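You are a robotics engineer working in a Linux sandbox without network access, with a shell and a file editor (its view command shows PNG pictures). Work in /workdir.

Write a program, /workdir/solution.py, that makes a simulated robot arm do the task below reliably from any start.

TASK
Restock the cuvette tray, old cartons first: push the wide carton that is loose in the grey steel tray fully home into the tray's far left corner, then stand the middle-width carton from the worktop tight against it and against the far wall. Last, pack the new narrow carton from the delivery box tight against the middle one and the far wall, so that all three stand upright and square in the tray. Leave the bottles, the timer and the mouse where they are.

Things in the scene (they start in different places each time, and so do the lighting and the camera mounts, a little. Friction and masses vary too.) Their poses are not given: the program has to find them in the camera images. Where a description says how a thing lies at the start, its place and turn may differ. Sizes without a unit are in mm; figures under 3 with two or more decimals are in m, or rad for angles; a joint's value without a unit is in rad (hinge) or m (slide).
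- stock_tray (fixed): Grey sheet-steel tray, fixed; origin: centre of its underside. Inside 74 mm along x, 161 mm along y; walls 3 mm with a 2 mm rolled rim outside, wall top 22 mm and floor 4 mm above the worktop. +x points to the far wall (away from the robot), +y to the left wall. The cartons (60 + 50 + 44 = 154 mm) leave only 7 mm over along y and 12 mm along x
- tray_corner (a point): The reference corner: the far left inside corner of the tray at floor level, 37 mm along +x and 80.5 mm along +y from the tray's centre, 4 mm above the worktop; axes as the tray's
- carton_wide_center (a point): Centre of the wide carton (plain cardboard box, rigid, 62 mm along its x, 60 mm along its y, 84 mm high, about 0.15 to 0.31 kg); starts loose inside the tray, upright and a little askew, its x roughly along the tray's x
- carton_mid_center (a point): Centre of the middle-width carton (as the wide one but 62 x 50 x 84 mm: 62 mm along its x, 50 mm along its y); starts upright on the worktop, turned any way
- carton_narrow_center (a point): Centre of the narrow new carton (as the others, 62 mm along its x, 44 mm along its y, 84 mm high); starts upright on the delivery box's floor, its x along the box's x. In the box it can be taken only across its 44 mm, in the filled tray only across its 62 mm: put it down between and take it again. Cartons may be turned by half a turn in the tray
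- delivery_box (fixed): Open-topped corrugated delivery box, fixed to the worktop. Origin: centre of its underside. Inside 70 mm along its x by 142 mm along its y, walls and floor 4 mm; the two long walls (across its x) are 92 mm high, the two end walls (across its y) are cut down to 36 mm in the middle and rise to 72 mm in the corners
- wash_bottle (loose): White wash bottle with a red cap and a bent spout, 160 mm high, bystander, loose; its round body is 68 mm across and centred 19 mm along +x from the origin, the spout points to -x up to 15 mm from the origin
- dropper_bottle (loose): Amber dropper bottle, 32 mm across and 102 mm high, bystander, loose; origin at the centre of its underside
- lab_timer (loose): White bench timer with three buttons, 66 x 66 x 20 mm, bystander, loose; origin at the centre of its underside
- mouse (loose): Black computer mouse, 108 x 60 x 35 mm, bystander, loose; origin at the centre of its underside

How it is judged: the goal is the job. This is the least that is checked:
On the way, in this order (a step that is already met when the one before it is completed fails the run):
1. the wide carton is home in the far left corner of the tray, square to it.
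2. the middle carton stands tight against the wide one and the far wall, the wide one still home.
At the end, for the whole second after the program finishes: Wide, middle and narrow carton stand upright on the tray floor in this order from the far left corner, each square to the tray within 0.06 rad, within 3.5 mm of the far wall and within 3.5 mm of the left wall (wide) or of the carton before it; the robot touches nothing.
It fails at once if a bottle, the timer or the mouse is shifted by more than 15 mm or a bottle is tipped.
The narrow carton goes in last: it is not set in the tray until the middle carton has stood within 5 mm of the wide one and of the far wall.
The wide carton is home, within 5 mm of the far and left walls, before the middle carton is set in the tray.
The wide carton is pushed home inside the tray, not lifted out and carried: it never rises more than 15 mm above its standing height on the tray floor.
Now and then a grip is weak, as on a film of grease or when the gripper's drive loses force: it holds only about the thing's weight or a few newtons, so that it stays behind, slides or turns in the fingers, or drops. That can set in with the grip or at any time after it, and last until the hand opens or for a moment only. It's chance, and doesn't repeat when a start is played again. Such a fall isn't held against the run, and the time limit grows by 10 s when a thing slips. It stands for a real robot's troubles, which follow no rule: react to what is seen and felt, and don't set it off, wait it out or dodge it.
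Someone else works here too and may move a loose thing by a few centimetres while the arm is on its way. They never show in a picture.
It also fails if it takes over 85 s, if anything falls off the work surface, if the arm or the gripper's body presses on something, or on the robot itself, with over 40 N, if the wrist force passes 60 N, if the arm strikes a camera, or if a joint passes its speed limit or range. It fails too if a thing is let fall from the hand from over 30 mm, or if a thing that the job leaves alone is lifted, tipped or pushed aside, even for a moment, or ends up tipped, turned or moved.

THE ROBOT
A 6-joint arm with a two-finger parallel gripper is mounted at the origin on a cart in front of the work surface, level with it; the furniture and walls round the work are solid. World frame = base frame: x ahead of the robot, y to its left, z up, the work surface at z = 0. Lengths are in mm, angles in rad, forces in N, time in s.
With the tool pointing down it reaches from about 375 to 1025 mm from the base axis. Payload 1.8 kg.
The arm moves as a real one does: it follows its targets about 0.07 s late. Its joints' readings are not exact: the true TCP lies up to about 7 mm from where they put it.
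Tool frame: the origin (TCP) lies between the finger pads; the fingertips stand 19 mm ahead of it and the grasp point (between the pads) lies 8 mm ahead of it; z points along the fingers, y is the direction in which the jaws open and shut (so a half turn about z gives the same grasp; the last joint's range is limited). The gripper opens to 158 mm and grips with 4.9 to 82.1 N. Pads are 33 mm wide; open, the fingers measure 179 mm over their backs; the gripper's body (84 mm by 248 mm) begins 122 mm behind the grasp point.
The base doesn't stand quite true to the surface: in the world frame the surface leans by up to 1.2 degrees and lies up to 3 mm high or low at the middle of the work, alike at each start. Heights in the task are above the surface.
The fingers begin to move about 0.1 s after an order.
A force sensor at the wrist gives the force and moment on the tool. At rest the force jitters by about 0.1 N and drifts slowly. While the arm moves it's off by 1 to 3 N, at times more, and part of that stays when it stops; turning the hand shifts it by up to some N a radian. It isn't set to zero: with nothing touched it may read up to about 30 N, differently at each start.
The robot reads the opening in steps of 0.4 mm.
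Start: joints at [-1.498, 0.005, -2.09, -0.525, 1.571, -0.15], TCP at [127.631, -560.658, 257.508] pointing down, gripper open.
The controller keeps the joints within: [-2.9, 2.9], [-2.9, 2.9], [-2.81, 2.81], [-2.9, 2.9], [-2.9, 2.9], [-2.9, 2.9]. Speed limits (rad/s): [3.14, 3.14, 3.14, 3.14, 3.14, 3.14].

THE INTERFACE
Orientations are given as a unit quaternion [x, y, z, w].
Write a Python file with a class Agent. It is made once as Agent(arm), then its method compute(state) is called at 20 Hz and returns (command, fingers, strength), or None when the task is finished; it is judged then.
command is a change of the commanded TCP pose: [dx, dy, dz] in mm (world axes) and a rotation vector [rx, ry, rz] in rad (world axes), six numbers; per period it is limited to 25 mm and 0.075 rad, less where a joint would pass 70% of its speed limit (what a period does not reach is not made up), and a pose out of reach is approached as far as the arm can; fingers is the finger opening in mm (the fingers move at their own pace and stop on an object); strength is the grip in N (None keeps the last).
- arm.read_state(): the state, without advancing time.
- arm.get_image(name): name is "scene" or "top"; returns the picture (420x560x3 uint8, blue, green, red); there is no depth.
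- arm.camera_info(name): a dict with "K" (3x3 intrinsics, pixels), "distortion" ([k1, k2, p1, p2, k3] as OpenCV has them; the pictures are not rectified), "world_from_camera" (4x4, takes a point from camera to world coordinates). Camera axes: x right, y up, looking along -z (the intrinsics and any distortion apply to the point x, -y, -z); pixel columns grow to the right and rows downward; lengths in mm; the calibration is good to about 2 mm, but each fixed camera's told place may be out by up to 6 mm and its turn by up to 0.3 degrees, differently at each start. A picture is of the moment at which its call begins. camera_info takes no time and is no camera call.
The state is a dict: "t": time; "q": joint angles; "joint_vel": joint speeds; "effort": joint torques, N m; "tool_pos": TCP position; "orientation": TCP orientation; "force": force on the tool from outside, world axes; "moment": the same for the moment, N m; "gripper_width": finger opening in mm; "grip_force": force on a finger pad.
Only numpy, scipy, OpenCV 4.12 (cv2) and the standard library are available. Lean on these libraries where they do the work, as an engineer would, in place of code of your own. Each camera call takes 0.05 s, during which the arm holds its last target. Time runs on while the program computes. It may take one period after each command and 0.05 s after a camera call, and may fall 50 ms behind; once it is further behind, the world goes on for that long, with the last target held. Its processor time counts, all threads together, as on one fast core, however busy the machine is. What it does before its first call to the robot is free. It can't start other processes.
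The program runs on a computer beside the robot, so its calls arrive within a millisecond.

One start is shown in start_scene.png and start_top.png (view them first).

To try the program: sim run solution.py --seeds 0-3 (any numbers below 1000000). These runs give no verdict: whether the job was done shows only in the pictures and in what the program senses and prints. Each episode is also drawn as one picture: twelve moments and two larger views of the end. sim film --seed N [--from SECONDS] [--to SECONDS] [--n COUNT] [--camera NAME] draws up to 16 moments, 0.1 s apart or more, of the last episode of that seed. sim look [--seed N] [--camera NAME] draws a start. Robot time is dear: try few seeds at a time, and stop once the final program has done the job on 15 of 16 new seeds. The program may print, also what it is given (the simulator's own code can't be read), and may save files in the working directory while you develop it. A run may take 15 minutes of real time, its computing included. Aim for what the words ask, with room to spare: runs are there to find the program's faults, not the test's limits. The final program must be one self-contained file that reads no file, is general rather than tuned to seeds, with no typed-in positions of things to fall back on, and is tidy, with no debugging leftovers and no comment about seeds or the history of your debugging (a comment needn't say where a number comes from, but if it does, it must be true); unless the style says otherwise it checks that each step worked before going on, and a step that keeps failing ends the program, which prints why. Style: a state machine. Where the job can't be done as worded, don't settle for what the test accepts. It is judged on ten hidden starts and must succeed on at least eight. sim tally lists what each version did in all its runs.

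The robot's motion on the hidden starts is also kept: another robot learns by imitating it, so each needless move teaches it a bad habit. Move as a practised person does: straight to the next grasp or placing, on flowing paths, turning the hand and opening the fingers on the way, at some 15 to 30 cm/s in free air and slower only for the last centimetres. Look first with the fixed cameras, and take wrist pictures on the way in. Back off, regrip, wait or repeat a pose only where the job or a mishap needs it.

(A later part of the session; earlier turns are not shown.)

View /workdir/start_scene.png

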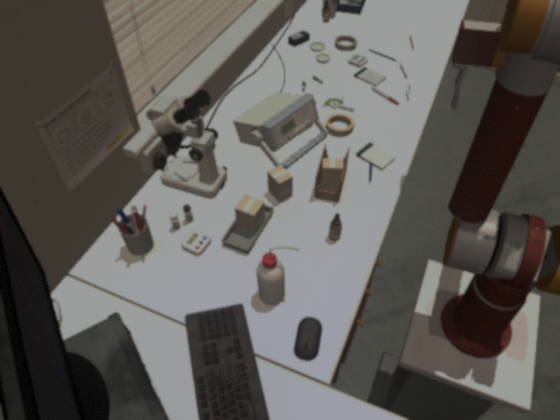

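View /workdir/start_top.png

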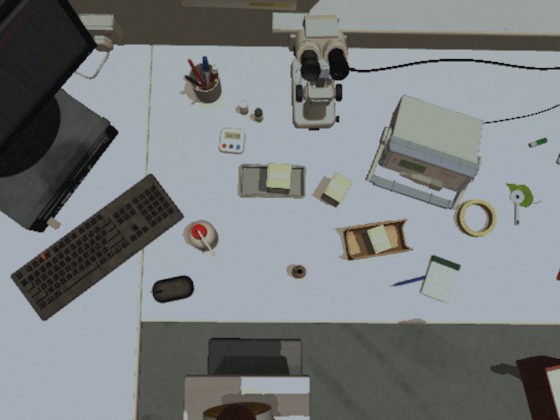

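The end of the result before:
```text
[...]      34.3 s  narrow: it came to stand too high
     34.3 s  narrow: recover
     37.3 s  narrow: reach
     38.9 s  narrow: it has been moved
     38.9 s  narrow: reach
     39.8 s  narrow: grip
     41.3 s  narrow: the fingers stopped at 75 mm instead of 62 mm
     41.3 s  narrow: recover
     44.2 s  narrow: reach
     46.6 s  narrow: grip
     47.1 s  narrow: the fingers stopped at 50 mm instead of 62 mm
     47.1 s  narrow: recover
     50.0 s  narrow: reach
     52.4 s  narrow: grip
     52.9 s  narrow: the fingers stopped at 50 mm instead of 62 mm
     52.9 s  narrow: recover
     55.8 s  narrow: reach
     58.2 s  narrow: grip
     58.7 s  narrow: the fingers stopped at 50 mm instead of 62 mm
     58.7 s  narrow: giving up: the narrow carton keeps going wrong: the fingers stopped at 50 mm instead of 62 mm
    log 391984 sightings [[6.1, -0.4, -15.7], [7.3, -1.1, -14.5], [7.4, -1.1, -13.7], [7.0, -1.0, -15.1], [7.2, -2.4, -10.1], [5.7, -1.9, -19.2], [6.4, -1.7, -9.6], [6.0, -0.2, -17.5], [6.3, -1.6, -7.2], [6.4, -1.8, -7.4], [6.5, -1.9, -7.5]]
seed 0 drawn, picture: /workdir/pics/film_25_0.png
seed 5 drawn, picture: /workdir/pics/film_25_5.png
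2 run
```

```bash
cd /workdir; python3 an.py 415608 t 4.2 6.9; echo;python3 an.py 415608 t 12.3 13.2; echo; python3 an.py 415608 t 26.0 28.5;echo; python3 an.py 415608 t 46.3 48.1; echo; python3 an.py 391984 t 4.5 5.8
```

```bash
cd /workdir; sim film --seed 0 --from 46.5 --to 49 --n 8 --camera scene; python3 an.py 415608 f 0 45 | cut -c1-150
```

View /workdir/pics/film_25_0.png

```text
4.21 [662.1 -58.2  87.9] [ 4.  -0.6 18.6] [0. 0. 0.] [0. 0. 0.] w97.9 g0.0 cpu0 
4.26 [662.1 -58.2  81.4] [ 3.5 -0.5 17.1] [-1.2 -0.3 -0. ] [ 3.  4. -1.] w97.9 g0.0 cpu0 
4.31 [662.1 -58.2  76.1] [ 3.3 -0.9 14.8] [-1.1  0.4 -1.6] [-3.  1.  0.] w97.9 g0.0 cpu0 
4.36 [662.1 -58.2  72.6] [ 3.2 -1.1 11.3] [-1.5 -0.1 -2.3] [-5. -0. -0.] w97.9 g0.0 cpu0 
4.41 [662.1 -58.2  70.8] [ 2.7 -0.9  6.9] [-1.8  1.5 -1.5] [-1. -3. -1.] w97.9 g0.0 cpu0 ['grip']
4.46 [662.1 -58.2  70.1] [ 1.7 -0.7  2.8] [-0.6  1.  -3.1] [-0.  1. -1.] w97.9 g0.0 cpu0 
4.51 [662.1 -58.2  70. ] [ 0.8 -0.8  0.1] [-1.3  0.3 -2.7] [-3.  5. -0.] w97.9 g0.0 cpu0 
4.56 [662.1 -58.2  70. ] [ 0.7 -0.6 -0.6] [-1.2  0.7 -2.1] [-2.  2. -0.] w91.4 g0.0 cpu0 
4.61 [662.1 -58.2  70. ] [ 1.3 -0.6  0.1] [-1.2  0.5 -0.7] [-3.  2.  1.] w79.6 g0.0 cpu0 
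4.66 [662.1 -58.2  70. ] [ 1.6 -0.2  0.4] [-1.9  1.  -0.7] [21. 25. -2.] w65.5 g0.4 cpu0 
4.71 [662.1 -58.2  70. ] [ 1.7 -0.3  0.4] [-0.8  0.4 -1.4] [ 7. -1. -2.] w61.9 g27.8 cpu0 
4.76 [662.1 -58.2  70. ] [ 1.6 -0.3  0.3] [-0.4  0.4 -0.3] [  4. -25.  -1.] w61.9 g27.8 cpu0 
4.81 [662.2 -57.9  70. ] [ 1.4 -0.7  0.3] [0.  0.1 0.3] [ -3. -35.  -2.] w61.9 g27.8 cpu1 ['push_home']
4.86 [662.5 -57.   70. ] [ 1.  -1.6  0.3] [-0.2  0.2  1.4] [2. 2. 7.] w61.9 g28.5 cpu0 
4.91 [663.  -55.3  70. ] [ 0.1 -3.1 -0.1] [ 0.2 -0.5 -0.1] [-15. -27.   0.] w61.9 g10.5 cpu0 
4.96 [663.7 -52.9  70.1] [-0.9 -4.9 -0.5] [-0.5 -0.8 -0.7] [-26. -17.   1.] w61.9 g9.3 cpu0 
5.01 [664.6 -50.   70.1] [-1.8 -6.3 -0.6] [-0.4 -1.6 -1. ] [-29.  -7.   1.] w61.9 g9.2 cpu0 
5.06 [665.5 -47.2  70.2] [-2.4 -6.8 -0.6] [-0.6 -1.8 -1.5] [-30. -14.   1.] w61.9 g9.1 cpu0 
5.11 [666.4 -44.3  70.2] [-3.  -6.6 -0.7] [-1.7 -1.  -1.7] [-25. -10.   1.] w61.9 g9.1 cpu0 
5.16 [667.3 -41.5  70.2] [-3.6 -6.  -0.8] [-2.1 -1.1 -2.6] [-20.  -7.   1.] w61.9 g9.1 cpu0 
5.21 [668.  -39.2  70.3] [-3.7 -5.1 -0.7] [-1.7 -1.1 -1.9] [-14.  24.   2.] w61.9 g9.1 cpu0 
5.26 [668.5 -37.6  70.3] [-3.3 -3.9 -0.3] [-2.3 -0.9 -1.3] [-12.  40.   1.] w61.9 g9.1 cpu0 
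5.31 [669.1 -37.7  70.3] [-2.4 -0.9  0.3] [-1.4 -0.4 -2.1] [-6. 27.  1.] w61.9 g9.1 cpu0 
5.36 [669.7 -37.8  70.3] [-1.8  1.1  0.6] [-1.8  0.9 -1. ] [-3. 25.  1.] w61.9 g9.1 cpu0 
5.41 [670.3 -38.   70.3] [-1.7  1.9  0.6] [-2.5  1.5 -1.3] [ 7. 39.  1.] w61.9 g9.1 cpu0 
5.46 [670.9 -38.1  70.5] [-1.9  1.6  0.1] [-4.4  1.   0.1] [25. 89. -8.] w61.9 g9.1 cpu0 
5.51 [671.4 -38.2  70.6] [-2.5  1.4 -0.7] [-4.9  0.2 -0.2] [ 11. 100. -10.] w61.9 g9.1 cpu0 
5.56 [672.  -38.3  70.7] [-2.9  1.8 -1.2] [-5.2  1.2 -0.2] [ 19. 116. -13.] w61.9 g9.1 cpu0 
5.61 [672.6 -38.4  70.8] [-3.1  1.9 -1.5] [-6.7  1.8 -0. ] [ 33. 159. -13.] w61.9 g9.1 cpu0 
5.66 [673.2 -38.5  70.9] [-3.4  1.9 -1.9] [-7.4  1.7 -0.1] [ 35. 180. -11.] w62.3 g9.1 cpu0 
5.71 [672.4 -37.8  71.1] [-2.4  1.1 -2.3] [-8.   1.3  0.1] [ 37. 200. -10.] w62.3 g9.1 cpu0 ['touched the far wall, -2.0 mm from where it was expected']
5.76 [671.7 -37.   71.2] [-1.5  0.3 -2.5] [-8.2  1.5 -0.1] [ 41. 214. -10.] w62.3 g9.1 cpu0 
5.81 [670.9 -36.2  71.2] [-0.8 -0.4 -2.6] [-7.3  1.7 -1.2] [ 36. 176.  -9.] w62.3 g9.1 cpu0 
5.86 [670.1 -35.5  71.2] [ 0.  -1.2 -2.6] [-7.8  1.5 -0.8] [ 36. 196.  -7.] w62.3 g9.1 cpu0 
5.91 [669.4 -34.7  71.2] [ 0.8 -1.9 -2.5] [-7.3  0.7 -1.1] [ 16. 183.  -9.] w62.3 g9.1 cpu0 
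5.96 [669.  -34.   71.2] [ 1.  -2.  -2.6] [-5.7  1.  -0.9] [ 17. 144.  -9.] w62.3 g9.1 cpu0 
6.01 [668.9 -33.4  71.2] [ 0.6 -2.  -3. ] [-4.4  1.  -0.8] [  7.  87. -11.] w61.9 g9.1 cpu0 
6.06 [669.5 -32.9  71.2] [-0.2 -1.9 -3.1] [-1.6 -0.  -2.1] [-12.  13.  -7.] w61.9 g9.1 cpu0 
6.11 [670.1 -32.4  71.2] [-0.7 -1.9 -2.5] [-2.   0.1 -1.6] [-7. 22. -3.] w61.9 g9.1 cpu0 
6.16 [670.4 -31.9  71.2] [-0.9 -1.8 -2.2] [-3.1  0.2 -1. ] [-7. 46. -5.] w61.9 g9.1 cpu0 
6.21 [670.8 -31.3  71.2] [-1.1 -1.7 -2. ] [-2.7 -0.2 -1.4] [-12.  33.  -6.] w61.9 g9.1 cpu0 
6.26 [671.1 -30.8  71.2] [-1.3 -1.6 -1.9] [-3.  -0.5 -1.5] [-10.  39.  -6.] w61.9 g9.1 cpu0 
6.31 [671.3 -30.2  71.2] [-1.4 -1.5 -1.7] [-3.3 -0.4 -1.6] [-8. 49. -4.] w61.9 g9.1 cpu0 
6.36 [671.7 -29.7  71.2] [-1.7 -1.3 -1.6] [-2.8  0.  -1.5] [-8. 46. -4.] w61.9 g9.1 cpu0 
6.41 [672.1 -29.1  71.2] [-1.9 -1.2 -1.4] [-2.7 -0.  -1.5] [-9. 45. -4.] w61.9 g9.1 cpu0 
6.46 [672.5 -28.6  71.2] [-2.2 -1.2 -1.3] [-2.6 -0.3 -1.4] [-12.  43.  -5.] w61.9 g9.1 cpu1 
6.51 [672.8 -28.1  71.2] [-2.5 -1.1 -1.3] [-2.9 -0.5 -1.4] [-14.  31.  -4.] w61.9 g9.1 cpu1 
6.56 [673.3 -27.5  71.2] [-2.8 -1.  -1.3] [-2.6 -0.8 -1.4] [-14.  25.  -4.] w61.9 g9.1 cpu0 
6.61 [673.5 -27.   71.2] [-2.8 -0.9 -1.2] [-3.3 -0.1 -1.6] [-9. 53. -5.] w61.9 g9.1 cpu1 
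6.66 [671.  -27.2  70.2] [0. 0. 0.] [-4.4  0.4 -1.4] [  3. 107.  -8.] w61.9 g9.1 cpu0 ['it did not meet its left-hand stop', 'recover']
6.71 [671.  -27.2  70.2] [0.3 0.7 0.2] [-5.   0.8 -0.7] [ 11. 128.  -7.] w61.9 g9.1 cpu0 
6.76 [671.  -27.2  70.2] [0.4 1.  0.2] [-6.4  1.4 -0.5] [ 24. 151.  -8.] w61.9 g9.1 cpu0 
6.81 [671.  -27.2  70.2] [2.  0.4 1.2] [-1.1 -0.5 -2.3] [-3.  6. -0.] w68.4 g0.0 cpu0 
6.86 [671.  -27.2  70.5] [ 3.5 -0.2  2.6] [-0.6 -0.6  0.9] [-8. -3. -0.] w78.8 g0.0 cpu0 

12.31 [665.1 -55.3  70.9] [ 2.9 -0.9  7.6] [0. 0. 0.] [0. 0. 0.] w97.9 g0.0 cpu0 ['grip']
12.36 [665.1 -55.3  70.1] [ 1.8 -0.7  3.3] [-0.1  1.4 -1.2] [ 2.  5. -1.] w97.9 g0.0 cpu0 
12.41 [665.1 -55.3  70. ] [ 0.9 -0.7  0.4] [-1.7  0.7 -0.9] [-1.  9. -0.] w97.9 g0.0 cpu0 
12.46 [665.1 -55.3  70. ] [ 0.7 -0.6 -0.5] [-1.3  0.4 -0.3] [-1.  7. -1.] w91.4 g0.0 cpu0 
12.51 [665.1 -55.3  70. ] [ 1.2 -0.5  0.1] [-1.1  1.2  0.3] [ 0.  5. -0.] w79.6 g0.0 cpu0 
12.56 [665.1 -55.3  70. ] [ 1.9 -0.6  0.7] [-0.6  1.2  3.4] [12. 53.  0.] w65.5 g1.7 cpu0 
12.61 [665.1 -55.3  70. ] [ 0.3 -0.5  0. ] [-17.    3.5  28.1] [ 85. 468.  -4.] w61.9 g28.0 cpu0 
12.66 [665.1 -55.3  70. ] [ 0.3 -0.5  0.1] [-8.3  0.8 12.6] [ 21. 214. -17.] w61.9 g28.0 cpu0 
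12.71 [665.1 -55.   70. ] [ 0.2 -0.8  0.1] [-12.3   1.4  14.6] [ 51. 350. -15.] w61.9 g28.0 cpu0 ['push_home']
12.76 [665.3 -54.   70. ] [ 0.1 -1.7  0.1] [-12.2   1.4  14.1] [ 47. 354. -17.] w61.9 g28.0 cpu0 
12.81 [665.7 -52.3  70. ] [-0.3 -3.4  0. ] [-11.1   1.   13.9] [ 32. 317. -12.] w61.9 g28.0 cpu0 
12.86 [666.2 -49.8  70.1] [-0.8 -5.9 -0. ] [-10.4  -0.9  12.8] [ -7. 286.  -8.] w61.9 g28.0 cpu0 
12.91 [666.7 -46.9  70.1] [-1.3 -8.7 -0. ] [-10.   -3.3  12.2] [-60. 287.  -2.] w61.9 g28.0 cpu0 
12.96 [667.3 -44.   70.2] [ -1.8 -11.2   0. ] [-9.6 -5.6 12.8] [-124.  290.    1.] w61.9 g28.0 cpu0 
13.01 [667.9 -41.1  70.2] [ -2.3 -13.    0.2] [-8.6 -8.4 11.2] [-180.  258.    4.] w61.9 g28.0 cpu0 
13.06 [668.3 -38.9  70.3] [ -1.8 -10.5  -0.1] [-3.9 -3.6  8.3] [-85. 115.   4.] w61.9 g28.0 cpu0 
13.11 [667.3 -44.1  70.2] [-0.  0.  0.] [-0.1 -0.4  3.1] [-39.   8.   2.] w61.9 g28.0 cpu0 ['the hand ran into something', 'recover']
13.16 [667.3 -44.1  70.2] [ 0.2  4.  -0. ] [-0.3  0.2  3.6] [-28.  20.   5.] w61.9 g28.0 cpu0 

26.01 [ 627.4 -111.7  116.7] [-29.4   9.6   3.1] [0. 0. 0.] [0. 0. 0.] w61.9 g28.0 cpu0 
26.06 [ 636.7 -112.9  113.8] [-26.3   6.1   3.5] [ 0.4 -1.7  0. ] [-22.  -3.  -0.] w61.9 g28.0 cpu0 
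26.11 [ 643.5 -113.4  110.5] [-21.7   3.2   4.2] [ 3.5 -3.   0.4] [-35.  -7.   1.] w61.9 g28.0 cpu0 
26.16 [ 648.2 -112.2  107.2] [-16.3   0.7   4.7] [ 4.6 -1.8 -2.7] [-15. -17.  -0.] w61.9 g28.0 cpu0 
26.21 [ 651.2 -108.9  103.8] [-11.7  -3.3   4.8] [ 3.3 -0.9 -1.3] [-11. -27.   1.] w61.9 g28.0 cpu0 
26.26 [ 653.1 -103.7  100.5] [-9.4 -8.5  4.2] [ 2.9 -2.1 -0.4] [-34. -21.   0.] w61.9 g28.0 cpu0 
26.31 [654.5 -97.5  97.5] [ -9.1 -12.3   2.7] [ 2.  -2.1 -1.9] [-40.   0.  -2.] w61.9 g28.0 cpu0 
26.36 [655.7 -92.8  93.8] [ -8.8 -11.7   2.3] [ 1.  -2.9 -2. ] [-26.   6.   2.] w61.9 g28.0 cpu0 
26.41 [656.3 -90.   90. ] [-7.5 -7.9  3.5] [ 2.1 -0.8 -1.8] [-6. 12. -1.] w61.9 g28.0 cpu0 
26.46 [656.6 -88.9  86.1] [-4.8 -2.8  5.6] [ 1.6  1.8 -0.3] [16.  2. -0.] w61.9 g28.0 cpu0 
26.51 [656.6 -88.9  82.2] [-2.3  1.   7.3] [2.7 3.  0.2] [ 23. -10.  -2.] w61.9 g28.0 cpu0 
26.56 [656.6 -88.9  79. ] [-1.2  2.   7.3] [ 2.   1.3 -0.3] [ 7. -1. -0.] w61.9 g28.0 cpu0 
26.61 [656.6 -88.9  76.2] [-0.8  1.4  6.2] [ 0.9  1.2 -0.1] [-3.  5. -1.] w61.9 g28.0 cpu0 
26.66 [656.6 -88.9  74.1] [-0.5  0.6  4.9] [ 1.1  0.8 -1.1] [-19.   8.  -1.] w61.9 g28.0 cpu0 
26.71 [656.6 -88.9  72.5] [0.2 0.6 4. ] [ 0.8 -0.2 -1.6] [-12.   7.  -1.] w61.9 g28.0 cpu0 
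26.76 [656.6 -88.9  71.6] [1.  1.  3.1] [ 1.4  0.1 -1.6] [ 1. -0. -1.] w61.9 g28.0 cpu0 
26.81 [658.6 -88.4  74.1] [-0.6  0.1 -0.6] [-5.   0.4 11.5] [ 53. 212.  13.] w61.9 g28.0 cpu1 ['touched down, +3.5 mm from where it was expected', 'push_home']
26.86 [659.2 -88.5  74.7] [-0.7  0.1 -1.2] [-6.   1.4 11.7] [ 76. 251.  -7.] w61.9 g28.0 cpu0 
26.91 [659.8 -88.7  75.3] [-1.3  0.3 -1.7] [-4.5  1.3  7.8] [ 44. 209.  -5.] w61.9 g28.0 cpu0 
26.96 [660.3 -88.8  75.9] [-1.8  0.4 -2.3] [-6.5  1.7  8.8] [ 70. 262.  -1.] w61.9 g28.0 cpu0 
27.01 [660.9 -88.9  76.5] [-2.3  0.5 -2.9] [-6.3  1.7  8. ] [ 69. 258.  -4.] w61.9 g28.0 cpu0 
27.06 [661.5 -89.   77.1] [-2.8  0.6 -3.5] [-5.9  2.   6.5] [ 58. 244.  -7.] w61.9 g28.0 cpu0 
27.11 [662.1 -89.1  77.7] [-3.4  0.7 -4.1] [-5.8  2.4  5.5] [ 66. 241.  -9.] w61.9 g28.0 cpu1 
27.16 [662.7 -89.2  78.3] [-3.8  0.8 -4.6] [-6.3  2.   4.6] [ 63. 239. -11.] w61.9 g28.0 cpu0 
27.21 [663.3 -89.4  78.9] [-4.3  1.  -5.2] [-6.8  2.3  4.2] [ 62. 249. -13.] w61.9 g28.0 cpu0 
27.26 [663.9 -89.5  79.5] [-4.8  1.1 -5.8] [-6.8  2.7  3.7] [ 72. 260. -14.] w61.9 g28.0 cpu0 
27.31 [664.5 -89.6  80.1] [-5.3  1.2 -6.3] [-7.1  2.8  3. ] [ 70. 270. -16.] w61.9 g28.0 cpu0 
27.36 [665.  -89.7  80.7] [-5.8  1.2 -6.9] [-7.8  3.   2.9] [ 75. 283. -17.] w61.9 g28.0 cpu0 
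27.41 [665.6 -89.8  81.3] [-6.3  1.4 -7.4] [-8.1  2.9  2.8] [ 79. 296. -19.] w61.9 g28.0 cpu0 
27.46 [666.2 -89.9  81.7] [-6.8  1.5 -7.9] [-8.4  3.1  2.4] [ 81. 308. -18.] w61.9 g28.0 cpu0 
27.51 [665.5 -89.2  82.2] [-6.   0.7 -8.3] [-8.6  3.5  2.4] [ 88. 324. -19.] w61.9 g28.0 cpu0 ['touched the far wall, -2.6 mm from where it was expected']
27.56 [664.7 -88.4  82.5] [-5.1 -0.1 -8.5] [-9.   3.3  1.5] [ 90. 335. -20.] w61.9 g28.0 cpu0 
27.61 [663.9 -87.6  82.5] [-4.4 -0.8 -8.4] [-6.6  2.4 -1. ] [ 65. 254. -14.] w61.9 g28.0 cpu0 
27.66 [663.2 -86.9  82.5] [-3.7 -1.6 -8.2] [-5.2  1.7 -3.6] [ 40. 219. -14.] w61.9 g28.0 cpu0 
27.71 [662.4 -86.1  82.5] [-2.9 -2.3 -7.5] [-6.8  1.3 -3.1] [ 32. 266. -18.] w61.9 g28.0 cpu1 
27.76 [661.6 -85.4  82.5] [-2.1 -2.8 -6.9] [-5.   0.7 -2.6] [  6. 205. -16.] w61.9 g28.0 cpu0 
27.81 [661.4 -84.7  82.5] [-1.9 -3.  -6.3] [-3.1  0.3 -2. ] [ -5. 158. -13.] w61.9 g28.0 cpu1 
27.86 [661.3 -84.1  82.5] [-1.8 -3.  -5.5] [-2.4 -0.3 -1.6] [-10. 116. -10.] w61.9 g28.0 cpu0 
27.91 [661.6 -83.5  82.5] [-2.  -2.8 -4.8] [-0.9 -0.6 -1.8] [-10.  97.  -9.] w61.9 g28.0 cpu0 
27.96 [661.6 -82.9  82.5] [-2.  -2.7 -4.1] [-1.7 -0.1 -1.9] [ -8. 107. -10.] w61.9 g28.0 cpu0 
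28.01 [661.5 -82.3  82.5] [-1.8 -2.7 -3.5] [-2.4 -0.1 -1.8] [-11. 135. -13.] w61.9 g28.0 cpu0 
28.06 [661.4 -81.6  82.5] [-1.5 -2.6 -3.1] [-2.6 -0.4 -1.6] [-14. 141. -13.] w61.9 g28.0 cpu0 
28.11 [661.3 -81.   82.5] [-1.3 -2.6 -2.6] [-2.7 -0.5 -2. ] [-16. 137. -12.] w61.9 g28.0 cpu0 
28.16 [661.1 -80.4  82.5] [-1.1 -2.4 -2. ] [-2.7 -0.1 -2.1] [-12. 152. -14.] w61.9 g28.0 cpu0 
28.21 [660.7 -79.7  82.5] [-0.6 -2.4 -1.5] [-3.4  0.2 -1.8] [-18. 153. -13.] w61.9 g28.0 cpu0 
28.26 [660.4 -79.   82.5] [-0.3 -2.3 -1.1] [-3.4 -0.6 -2.5] [-25. 145. -15.] w61.9 g28.0 cpu0 
28.31 [660.4 -78.4  82.5] [-0.1 -2.4 -0.7] [-2.5 -1.  -2.3] [-36. 130. -14.] w61.9 g28.0 cpu0 
28.36 [660.3 -77.7  82.5] [-0.  -2.4 -0.2] [-2.5 -1.  -1.7] [-39. 127. -14.] w61.9 g28.0 cpu0 
28.41 [660.4 -79.5  82.6] [ 0. -0.  0.] [-2.6 -1.8 -1.3] [-48. 133. -17.] w61.9 g28.0 cpu0 ['it did not meet its left-hand stop', 'recover']
28.46 [660.4 -79.5  82.6] [0.  0.2 0.2] [-2.4 -2.  -1.9] [-69. 124. -18.] w61.9 g28.0 cpu0 

46.31 [ 646.3 -139.6  125.1] [ 0.5 -5.6 18.8] [0. 0. 0.] [0. 0. 0.] w63.4 g27.1 cpu0 
46.36 [ 646.5 -138.3  117.7] [ 0.6 -5.6 18.8] [-1.2  0.9 -0. ] [-0. -0. -1.] w63.4 g27.1 cpu0 
46.41 [ 646.8 -137.1  110.6] [ 0.7 -5.6 18.5] [0.9 2.6 0.5] [ 0.  1. -0.] w63.4 g27.1 cpu0 
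46.46 [ 647.1 -136.   104.3] [ 0.8 -5.4 17.4] [ 1.   3.2 -0.1] [-0. -1.  0.] w63.4 g27.1 cpu0 
46.51 [ 647.3 -135.2   99.3] [ 0.9 -5.  15.1] [ 0.3  2.7 -0.1] [ 0. -4. -1.] w63.4 g27.1 cpu0 
46.56 [ 647.4 -134.7   96.2] [ 0.8 -4.3 11.2] [0.2 1.7 0.6] [ 1. -4.  0.] w63.4 g27.1 cpu0 
46.61 [ 647.5 -134.4   94.6] [ 0.5 -3.5  6.8] [ 0.9  0.5 -0.1] [-1. -4.  0.] w63.4 g27.1 cpu0 
46.66 [ 647.5 -134.3   94. ] [-0.  -2.5  2.9] [-0.6  2.3  0.2] [ 1. -1. -0.] w63.4 g27.1 cpu0 
46.71 [ 647.5 -134.3   94. ] [-0.3 -1.6  0.4] [-1.1  2.1 -0.2] [ 4.  2. -1.] w63.4 g27.1 cpu0 
46.76 [ 647.6 -133.7   94. ] [-0.2 -1.8 -0.1] [-1.1  1.8  0.6] [4. 2. 1.] w63.4 g27.1 cpu0 
46.81 [ 647.7 -133.1   94. ] [ 0.5 -2.4  0.7] [-1.3  1.3  1.7] [-0.  0.  1.] w63.4 g27.1 cpu0 
46.86 [ 647.9 -132.5   94.1] [ 1.1 -2.8  1.2] [0.4 1.1 2. ] [-8. -8. -0.] w63.4 g27.1 cpu0 
46.91 [ 648.  -131.9   94.1] [ 0.9 -2.5  0.9] [-0.2  1.7  1.7] [-2. -1.  0.] w63.4 g27.1 cpu0 
46.96 [ 648.1 -131.4   94.1] [ 0.5 -1.9  0.3] [-0.3  2.   0.5] [3. 0. 0.] w63.4 g27.1 cpu0 
47.01 [ 648.2 -130.8   94.1] [ 0.1 -1.6  0.1] [-0.8  1.2  0.7] [ 1.  2. -1.] w63.4 g27.1 cpu0 
47.06 [ 648.3 -130.2   94.1] [ 0.1 -1.5  0.1] [-0.6  1.   1.3] [ 1. -2.  0.] w63.4 g27.1 cpu0 
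47.11 [ 648.4 -129.6   94.1] [ 0.1 -1.5  0. ] [-0.7  1.   1.5] [-1. -2. -1.] w63.4 g27.1 cpu0 
47.16 [ 648.6 -129.    94.1] [-0.  -1.4 -0.1] [-0.3  1.   1.4] [ 0. -2. -0.] w63.4 g27.1 cpu0 
47.21 [ 648.7 -128.4   94.1] [-0.1 -1.3 -0.2] [-0.1  1.2  0.6] [ 1. -1. -0.] w63.4 g27.1 cpu0 
47.26 [ 648.8 -127.8   94.1] [-0.2 -1.3 -0.2] [-0.2  1.6  1.1] [-4. -2. -3.] w63.4 g27.0 cpu0 
47.31 [ 648.9 -127.2   94.1] [-0.3 -1.8 -0.2] [-0.1  0.6  1.5] [-25.   3.  -4.] w63.4 g27.0 cpu0 
47.36 [ 649.  -126.6   94.1] [-0.4 -2.3 -0.1] [-0.6 -0.4  1.5] [-42.   5.  -4.] w63.4 g27.0 cpu1 
47.41 [ 649.1 -126.1   94.1] [-0.4 -2.7 -0.2] [-0.4 -0.8  1.7] [-58.   1.  -7.] w63.4 g27.0 cpu0 
47.46 [ 649.3 -125.5   94.2] [-0.5 -3.2 -0.1] [-0.8 -1.6  1.8] [-81.   5. -10.] w63.4 g27.0 cpu0 
47.51 [ 648.5 -130.1   93.8] [0.3 1.5 0.3] [-0.9 -2.8  1.7] [-98.  13. -11.] w63.4 g26.9 cpu0 ['touched its neighbour, +1.7 mm from where it was expected']
47.56 [ 648.5 -130.1   92.7] [0.3 1.6 1.4] [-1.  -3.   1.6] [-117.   15.  -12.] w63.4 g26.9 cpu0 
47.61 [ 648.5 -130.1   90.4] [0.3 1.5 3.7] [-1.2 -2.4  1.3] [-100.   10.  -12.] w63.4 g26.9 cpu0 
47.66 [ 648.5 -130.1   87.4] [0.5 1.4 6.6] [-2.1 -2.4  1.5] [-80.  35.  -8.] w63.4 g27.0 cpu0 
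47.71 [ 648.5 -130.1   83.9] [1.2 1.2 9.5] [-2.6 -2.4  4. ] [-111.   45.  -12.] w63.4 g26.9 cpu0 
47.76 [ 648.5 -130.1   80.5] [ 2.2  1.  11.1] [-1.3 -2.2  4.9] [-108.   24.  -11.] w63.4 g26.9 cpu0 
47.81 [ 648.5 -130.1   77.5] [ 2.4  0.9 10.4] [ 0.2 -3.7  4.3] [-113.   -2.  -12.] w63.4 g26.9 cpu0 
47.86 [ 652.  -127.6   85.9] [-0.  0.  0.] [-9.9  2.4 21.4] [  9. 219.  -6.] w62.6 g27.5 cpu0 ['touched down, +15.9 mm from where it was expected', 'it came to stand too high', 'recover']
47.91 [ 652.  -127.6   85.9] [ 2.8 -0.3 -0.1] [-5.3  2.8 28.2] [-18. 137.  -2.] w62.6 g27.6 cpu0 
47.96 [ 652.  -127.6   85.9] [ 3.6 -0.6  0.3] [ 3.7 -0.9  9.2] [ -45. -121.   -1.] w62.6 g27.6 cpu0 
48.01 [ 652.  -127.6   85.9] [ 1.3  0.9 -0.9] [-1.8  1.1  5.5] [-16.  13.   0.] w69.1 g0.2 cpu0 
48.06 [ 652.  -127.6   86.2] [-1.   3.4 -4.1] [-0.3  4.   0.3] [19. 12. -0.] w79.2 g0.3 cpu0 

4.54 [617.1  26.3  71.1] [ 3.2 -0.5  8. ] [0. 0. 0.] [0. 0. 0.] w97.9 g0.0 cpu0 ['grip']
4.59 [617.1  26.3  70.2] [ 2.5 -0.6  3.9] [ 1.7  0.3 -0.2] [-2. -3. -0.] w97.9 g0.0 cpu0 
4.64 [617.1  26.3  70. ] [ 1.7 -0.7  0.9] [ 1.7  0.9 -0.8] [-4.  4.  0.] w97.9 g0.0 cpu0 
4.69 [617.1  26.3  70. ] [ 1.3 -0.4 -0.3] [ 1.1  0.8 -0.2] [-1.  0.  0.] w91.4 g0.0 cpu0 
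4.74 [617.1  26.3  70. ] [ 1.5 -0.4  0.1] [1.1 1.3 1.2] [0. 2. 0.] w79.6 g0.0 cpu0 
4.79 [617.1  26.3  70. ] [ 1.7 -0.7  0.4] [ 0.5 -0.4  1.6] [-14.   7.   1.] w65.5 g0.2 cpu0 
4.84 [617.1  26.3  70. ] [ 1.8 -0.6  0.4] [1.4 0.6 1.7] [-2. -2.  1.] w63.4 g27.2 cpu0 
4.89 [617.1  26.3  70. ] [ 1.7 -0.5  0.4] [1.8 0.3 1.8] [ -9. -21.   1.] w63.4 g27.2 cpu0 
4.94 [617.2  26.6  70. ] [ 1.7 -0.8  0.4] [2.2 0.4 2.7] [ -2. -27.   1.] w63.4 g27.2 cpu0 ['push_home']
4.99 [617.3  27.6  70. ] [ 1.4 -1.8  0.4] [2.3 0.1 2.9] [ -8. -34.  -1.] w63.4 g27.2 cpu0 
5.04 [617.7  29.4  70. ] [ 1.1 -3.5  0.4] [ 2.6 -0.2  3.5] [-24. -33.   1.] w63.4 g27.2 cpu0 
5.09 [618.1  31.8  70. ] [ 0.5 -5.7  0.3] [ 1.7 -1.3  4.3] [-50. -13.   1.] w63.4 g27.2 cpu0 
5.14 [618.6  34.8  70. ] [-0.1 -7.5  0.3] [ 1.8 -2.2  5.4] [-63.   3.   0.] w63.4 g27.2 cpu0 
5.19 [619.1  37.7  70.1] [-0.7 -8.   0.3] [ 2.  -2.6  5.2] [-62.   4.   1.] w63.4 g27.2 cpu0 
5.24 [619.6  40.7  70.1] [-1.3 -7.5  0.3] [ 0.8 -2.   5.7] [-59.   6.   3.] w63.4 g27.2 cpu0 
5.29 [620.2  43.6  70.1] [-1.9 -7.1  0.3] [ 0.9 -1.8  5.4] [-61.  11.   3.] w63.4 g27.1 cpu0 
5.34 [620.7  46.6  70.1] [-2.3 -6.7  0.2] [ 0.9 -0.5  2.7] [-53.  21.   4.] w63.4 g27.1 cpu0 
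5.39 [621.2  49.5  70.1] [-2.5 -5.7  0.3] [1.4 0.1 0.6] [-29.  13.   3.] w63.4 g27.2 cpu0 
5.44 [621.7  52.5  70.1] [-2.6 -5.3  0.2] [ 0.5 -0.2  1. ] [-30.  19.   3.] w63.4 g27.2 cpu0 
5.49 [622.2  55.4  70.1] [-2.3 -5.4  0.2] [ 0.5 -0.5  1.7] [-30.  19.   1.] w63.4 g27.2 cpu0 
5.54 [622.8  58.4  70.2] [-2.  -5.7  0.2] [ 1.2 -0.6  1.4] [-33.  16.   1.] w63.4 g27.2 cpu0 
5.59 [623.3  61.3  70.2] [-1.8 -5.6  0.2] [ 1.8 -0.2  1.4] [-32.  16.  -0.] w63.4 g27.2 cpu0 
5.64 [623.8  64.3  70.2] [-1.6 -5.7  0.2] [ 0.2 -0.5  1.8] [-32.  16.   1.] w63.4 g27.2 cpu0 
5.69 [624.3  67.3  70.2] [-1.6 -6.8  0.2] [-2.9 -3.3  6.1] [-92. 115.   6.] w63.4 g27.1 cpu0 
5.74 [623.   62.1  70.3] [0. 0. 0.] [-7.1 -3.4 11.6] [-124.  237.   12.] w63.4 g27.1 cpu0 ['the hand ran into something', 'recover']
5.79 [623.   62.1  70.3] [0.2 1.3 0.1] [-6.5 -6.4 10.7] [-173.  236.   10.] w63.4 g27.1 cpu0
```

```text
picture: /workdir/pics/part_0_0.png
0.00 [0] (78.0, 150.0, 92.0) [ 521.5 -297.7   46. ] yaw 0.22 [-0.554, -2.646, 0.004] q0.63 45
0.00 [0] (83.0, 170.0, 21.0) [663.4 -82.8  10.5] yaw -0.20 [0.56, -1.902, 0.027] q0.39 62
0.00 [0, 1] (62.0, 60.0, 84.0) [666.4 -58.7  46. ] yaw 3.00 [0.398, 0.643, 0.035] q0.53 90
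0.00 [0, 1] (62.0, 60.0, 84.0) [665.9 -58.8  46. ] yaw 1.43 [-0.371, 0.294, 0.039] q0.49 91
0.00 [0, 1] (62.0, 60.0, 84.0) [645.3 -55.8  46. ] yaw 3.01 [1.494, -0.382, 0.039] q0.22 95
0.00 [0, 1] (62.0, 60.0, 84.0) [646.2 -56.1  46. ] yaw 1.46 [-2.153, 1.161, -0.111] q0.21 95
0.00 [0, 1] (62.0, 60.0, 84.0) [646.3 -56.1  46. ] yaw 1.46 [1.666, -0.496, 0.24] q0.21 95
0.00 [0, 1] (62.0, 60.0, 84.0) [666.5 -58.5  46. ] yaw -0.13 [4.14, -5.425, -0.3] q0.53 90
0.00 [0, 1] (62.0, 44.0, 84.0) [ 522.3 -309.9   46. ] yaw 0.37 [0.184, 0.065, 0.018] q0.47 74
0.00 [0, 1] (62.0, 44.0, 84.0) [ 506.3 -306.3   46. ] yaw 2.00 [-1.8, 0.998, 0.075] q0.25 79
0.00 [0, 1] (62.0, 44.0, 84.0) [ 513.6 -323.1   46. ] yaw 1.94 [-0.501, 0.616, 0.024] q0.29 73
0.00 [0, 1] (62.0, 44.0, 84.0) [ 530.8 -296.7   46. ] yaw 1.96 [-0.864, 2.027, 0.039] q0.21 66
0.00 [0, 1] (62.0, 44.0, 84.0) [ 537.7 -313.7   46. ] yaw 1.92 [0.875, -0.12, 0.176] q0.29 69
0.00 [0, 1] (62.0, 44.0, 84.0) [ 502.1 -318.4   46. ] yaw 0.40 [-2.691, 1.453, -0.121] q0.19 85
0.00 [0, 1] (62.0, 50.0, 84.0) [461.   89.2  42. ] yaw 1.86 [-0.17, -1.439, -0.059] q0.45 98
0.00 [0, 1] (62.0, 50.0, 84.0) [468.5  68.8  42. ] yaw 1.83 [2.592, -0.258, 0.085] q0.27 98
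0.00 [0, 1] (62.0, 50.0, 84.0) [447.6 129.   42. ] yaw 1.98 [3.299, -0.731, 0.061] q0.11 91
0.00 [0, 1] (62.0, 50.0, 84.0) [454.9 109.5  42. ] yaw 1.96 [1.343, -2.257, 0.043] q0.21 91
0.00 [0, 1] (62.0, 50.0, 84.0) [461.9  89.4  42. ] yaw 1.83 [-3.108, -0.88, 0.264] q0.43 98
0.00 [0, 1] (62.0, 50.0, 84.0) [461.1  72.9  42. ] yaw 0.25 [-1.651, -2.076, -0.099] q0.20 98
3.56 [2, 3] (49.7, 245.0, 96.5) [ 605.  -115.4  359.9] yaw -1.74 [2.882, -0.792, -0.019, 2.795] q0.48 91
3.56 [2, 3] (62.0, 60.0, 84.0) [665. -59.  46.] yaw -0.14 [-0.03, 0.003, -0.003] q0.54 73
7.86 [4, 5] (62.0, 60.0, 84.0) [728.5 -48.2  42. ] yaw 1.63 [2.076, -0.404, 0.058] q0.15 65
7.86 [4, 5] (62.0, 60.0, 84.0) [728.7 -48.2  42. ] yaw 0.11 [2.006, -0.203, 0.106] q0.14 66
7.86 [4, 5] (62.0, 60.0, 84.0) [670.7 -57.4  46. ] yaw 2.93 [-1.164, -0.14, -0.04] q0.31 80
7.86 [4, 5] (62.0, 60.0, 84.0) [ 726.7 -111.    42. ] yaw 3.04 [0.65, -1.052, 0.068] q0.18 57
7.86 [4, 5] (62.0, 60.0, 84.0) [ 725.9 -108.3   42. ] yaw 1.46 [-0.548, 0.687, 0.06] q0.18 59
7.86 [4, 5] (62.0, 60.0, 84.0) [670.8 -57.3  46. ] yaw 1.36 [0.985, -1.493, -0.039] q0.27 80
9.91 [6, 7] (62.0, 60.0, 84.0) [670.7 -56.7  46. ] yaw 2.95 [-1.199, 0.548, -0.021] q0.54 104
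9.91 [6, 7] (62.0, 60.0, 84.0) [670.4 -56.6  46. ] yaw 1.38 [-1.955, -0.362, -0.021] q0.49 104
9.91 [6, 7] (62.0, 60.0, 84.0) [651.3 -52.8  46. ] yaw 1.37 [-3.794, 0.423, -0.029] q0.34 101
9.91 [6, 7] (62.0, 60.0, 84.0) [651.5 -53.2  46. ] yaw 2.96 [-3.145, 1.058, -0.004] q0.29 101
9.91 [6, 7] (62.0, 60.0, 84.0) [670.6 -56.7  46. ] yaw 2.92 [1.062, 1.53, 0.303] q0.54 104
9.91 [6, 7] (62.0, 60.0, 84.0) [632.9 -48.2  46. ] yaw 1.34 [-3.084, -1.596, 0.115] q0.20 102
11.46 [8, 9] (49.7, 245.0, 96.5) [ 603.  -106.6  364.6] yaw -1.77 [0.09, -0.002, -0.002, 2.83] q0.43 75
11.46 [8, 9] (62.0, 60.0, 84.0) [670.8 -56.6  46. ] yaw 2.95 [0.099, 0.066, 0.004] q0.57 77
14.31 [10, 11] (62.0, 60.0, 84.0) [721.3 -69.3  42. ] yaw 1.38 [0.807, -2.279, -0.015] q0.19 76
14.31 [10, 11] (62.0, 60.0, 84.0) [673.6 -40.6  46. ] yaw 2.96 [-0.234, 1.469, -0.002] q0.35 52
14.31 [10, 11] (62.0, 60.0, 84.0) [719.3 -69.4  42. ] yaw 3.00 [6.246, -5.103, 0.03] q0.19 69
14.31 [10, 11] (62.0, 60.0, 84.0) [ 711.9 -126.5   42. ] yaw 2.96 [-0.167, 1.039, -0.005] q0.15 75
14.31 [10, 11] (62.0, 60.0, 84.0) [673.4 -40.8  46. ] yaw 1.40 [-0.802, 0.335, 0.002] q0.32 52
14.31 [10, 11] (62.0, 60.0, 84.0) [ 711.1 -125.2   42. ] yaw 1.39 [1.061, 0.944, -0.004] q0.15 76
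16.36 [12, 13] (62.0, 60.0, 84.0) [673.2 -39.9  46. ] yaw 2.95 [-1.039, -0.28, -0.017] q0.51 97
16.36 [12, 13] (62.0, 60.0, 84.0) [672.9 -39.7  46. ] yaw 1.38 [-1.304, 1.457, -0.016] q0.47 97
16.36 [12, 13] (62.0, 60.0, 84.0) [654.3 -36.6  46. ] yaw 1.39 [-2.704, 1.466, -0.011] q0.31 96
16.36 [12, 13] (62.0, 60.0, 84.0) [655.6 -36.6  46. ] yaw 2.94 [-1.413, 0.004, -0.025] q0.25 96
16.36 [12, 13] (62.0, 60.0, 84.0) [673.1 -40.4  46. ] yaw 2.92 [1.857, 0.382, 0.297] q0.50 97
16.36 [12, 13] (62.0, 60.0, 84.0) [638.  -29.1  46. ] yaw 1.18 [-1.486, -0.313, -0.04] q0.15 97
17.96 [14, 15] (49.7, 245.0, 96.5) [603.4 -96.1 365.4] yaw -1.77 [-0.263, 1.136, -0.002, 3.969] q0.40 76
17.96 [14, 15] (62.0, 60.0, 84.0) [673.1 -39.8  46. ] yaw 2.95 [-0.124, 0.153, -0.001] q0.52 73
23.06 [16, 17] (49.7, 245.0, 96.5) [506.5  60.6 330. ] yaw -0.14 [1.704, -1.28, 0.005, -1.255] q0.44 125
23.06 [16, 17] (62.0, 50.0, 84.0) [459.5  88.3  42. ] yaw 1.85 [-0.815, -0.645, -0.01] q0.37 60
23.06 [16, 17] (62.0, 50.0, 84.0) [459.4  88.2  42. ] yaw 1.84 [-1.049, -2.769, -0.078] q0.38 60
23.06 [16, 17] (62.0, 50.0, 84.0) [444.6 125.1  42. ] yaw 1.90 [1.029, -5.023, -0.022] q0.23 59
23.06 [16, 17] (62.0, 50.0, 84.0) [467.2  68.2  42. ] yaw 2.00 [1.363, -0.806, 0.082] q0.21 73
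23.06 [16, 17] (62.0, 50.0, 84.0) [437.5 140.7  42. ] yaw 0.27 [-2.905, -1.279, -0.079] q0.12 59
23.06 [16, 17] (62.0, 50.0, 84.0) [451.6 108.1  42. ] yaw 1.87 [-1.197, -4.079, -0.053] q0.30 59
23.06 [16, 17] (62.0, 50.0, 84.0) [455.5  86.3  42. ] yaw 1.61 [0.095, -2.892, 0.043] q0.27 60
23.11 [16, 17] (62.0, 60.0, 84.0) [675.4 -32.3  46. ] yaw -0.19 [-0.068, 1.717, 0.003] q0.46 68
29.51 [18, 19] (62.0, 50.0, 84.0) [718.5 -99.7  42. ] yaw 1.41 [-0.71, -1.716, 0.009] q0.24 44
29.51 [18, 19] (62.0, 50.0, 84.0) [ 711.2 -104.7   42. ] yaw 2.96 [1.783, -9.917, -0.003] q0.24 44
29.51 [18, 19] (62.0, 50.0, 84.0) [ 586.1 -154.5   42. ] yaw 2.01 [0.76, 1.976, 0.091] q0.16 65
29.51 [18, 19] (62.0, 50.0, 84.0) [ 718.3 -100.5   42. ] yaw 1.38 [0.49, -1.953, 0.334] q0.23 44
29.51 [18, 19] (62.0, 50.0, 84.0) [ 585.4 -169.5   42. ] yaw 0.49 [-0.92, -0.098, -0.037] q0.15 60
29.51 [18, 19] (62.0, 50.0, 84.0) [712.4 -94.9  42. ] yaw 2.59 [5.438, -3.171, -0.029] q0.13 39
31.51 [20, 21] (62.0, 50.0, 84.0) [664.8 -85.9  46. ] yaw 2.95 [-0.673, -1.416, -0.022] q0.51 60
31.51 [20, 21] (62.0, 50.0, 84.0) [664.8 -86.5  46. ] yaw 2.92 [2.455, 2.535, 0.301] q0.49 60
31.51 [20, 21] (62.0, 50.0, 84.0) [649.5 -83.3  46. ] yaw 1.40 [1.694, 2.108, 0.0] q0.19 53
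31.51 [20, 21] (62.0, 50.0, 84.0) [657.8 -92.9  46. ] yaw 1.40 [0.525, -3.338, 0.007] q0.27 69
31.51 [20, 21] (62.0, 50.0, 84.0) [646. -82.  46.] yaw 2.92 [-4.708, -0.151, -0.042] q0.30 64
31.51 [20, 21] (62.0, 50.0, 84.0) [650.9 -88.9  46. ] yaw 1.02 [1.895, -1.292, -0.028] q0.17 66
33.11 [22, 23] (49.7, 245.0, 96.5) [ 596.1 -135.3  362.8] yaw 1.38 [0.278, -0.677, 0.0, 2.399] q0.48 97
33.11 [22, 23] (62.0, 50.0, 84.0) [664.9 -85.8  46. ] yaw 2.94 [0.049, 0.075, -0.01] q0.47 48
33.16 [22, 23] (62.0, 60.0, 84.0) [675.5 -31.7  46. ] yaw -0.20 [0.163, 0.519, -0.004] q0.49 63
36.91 [24, 25] (49.7, 245.0, 96.5) [ 556.7 -252.6  387.5] yaw 0.52 [-1.485, -0.734, 0.004, 3.359] q0.52 113
36.91 [24, 25] (62.0, 44.0, 84.0) [ 521.8 -310.8   46. ] yaw 0.27 [0.734, -0.415, -0.094] q0.20 50
36.91 [24, 25] (62.0, 44.0, 84.0) [ 521.6 -354.9   46. ] yaw 0.24 [2.668, 1.292, 0.066] q0.15 45
36.91 [24, 25] (62.0, 44.0, 84.0) [ 522.4 -365.    46. ] yaw 1.90 [2.517, -0.337, -0.021] q0.18 56
36.91 [24, 25] (62.0, 44.0, 84.0) [ 513.3 -329.7   46. ] yaw 1.82 [4.097, 0.639, 0.072] q0.13 56
36.91 [24, 25] (62.0, 44.0, 84.0) [ 461.8 -371.1   42. ] yaw 0.48 [1.096, 1.493, 0.13] q0.06 73
36.91 [24, 25] (62.0, 44.0, 84.0) [ 518.3 -365.6   46. ] yaw 1.71 [5.211, 2.054, 0.142] q0.14 50
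36.91 [24, 25] (62.0, 44.0, 84.0) [ 470.3 -370.5   42. ] yaw 1.83 [1.703, -0.502, -0.094] q0.05 65
36.96 [24, 25] (62.0, 60.0, 84.0) [675.4 -31.6  46. ] yaw -0.19 [-0.127, 0.164, 0.001] q0.50 63
36.96 [24, 25] (62.0, 50.0, 84.0) [663.7 -85.6  46. ] yaw -0.19 [-1.501, 0.122, 0.003] q0.52 60
42.51 [26] (62.0, 44.0, 84.0) [ 544.4 -132.7   42. ] yaw -0.07 [-0.157, -3.354, 0.125] q0.44 52
```

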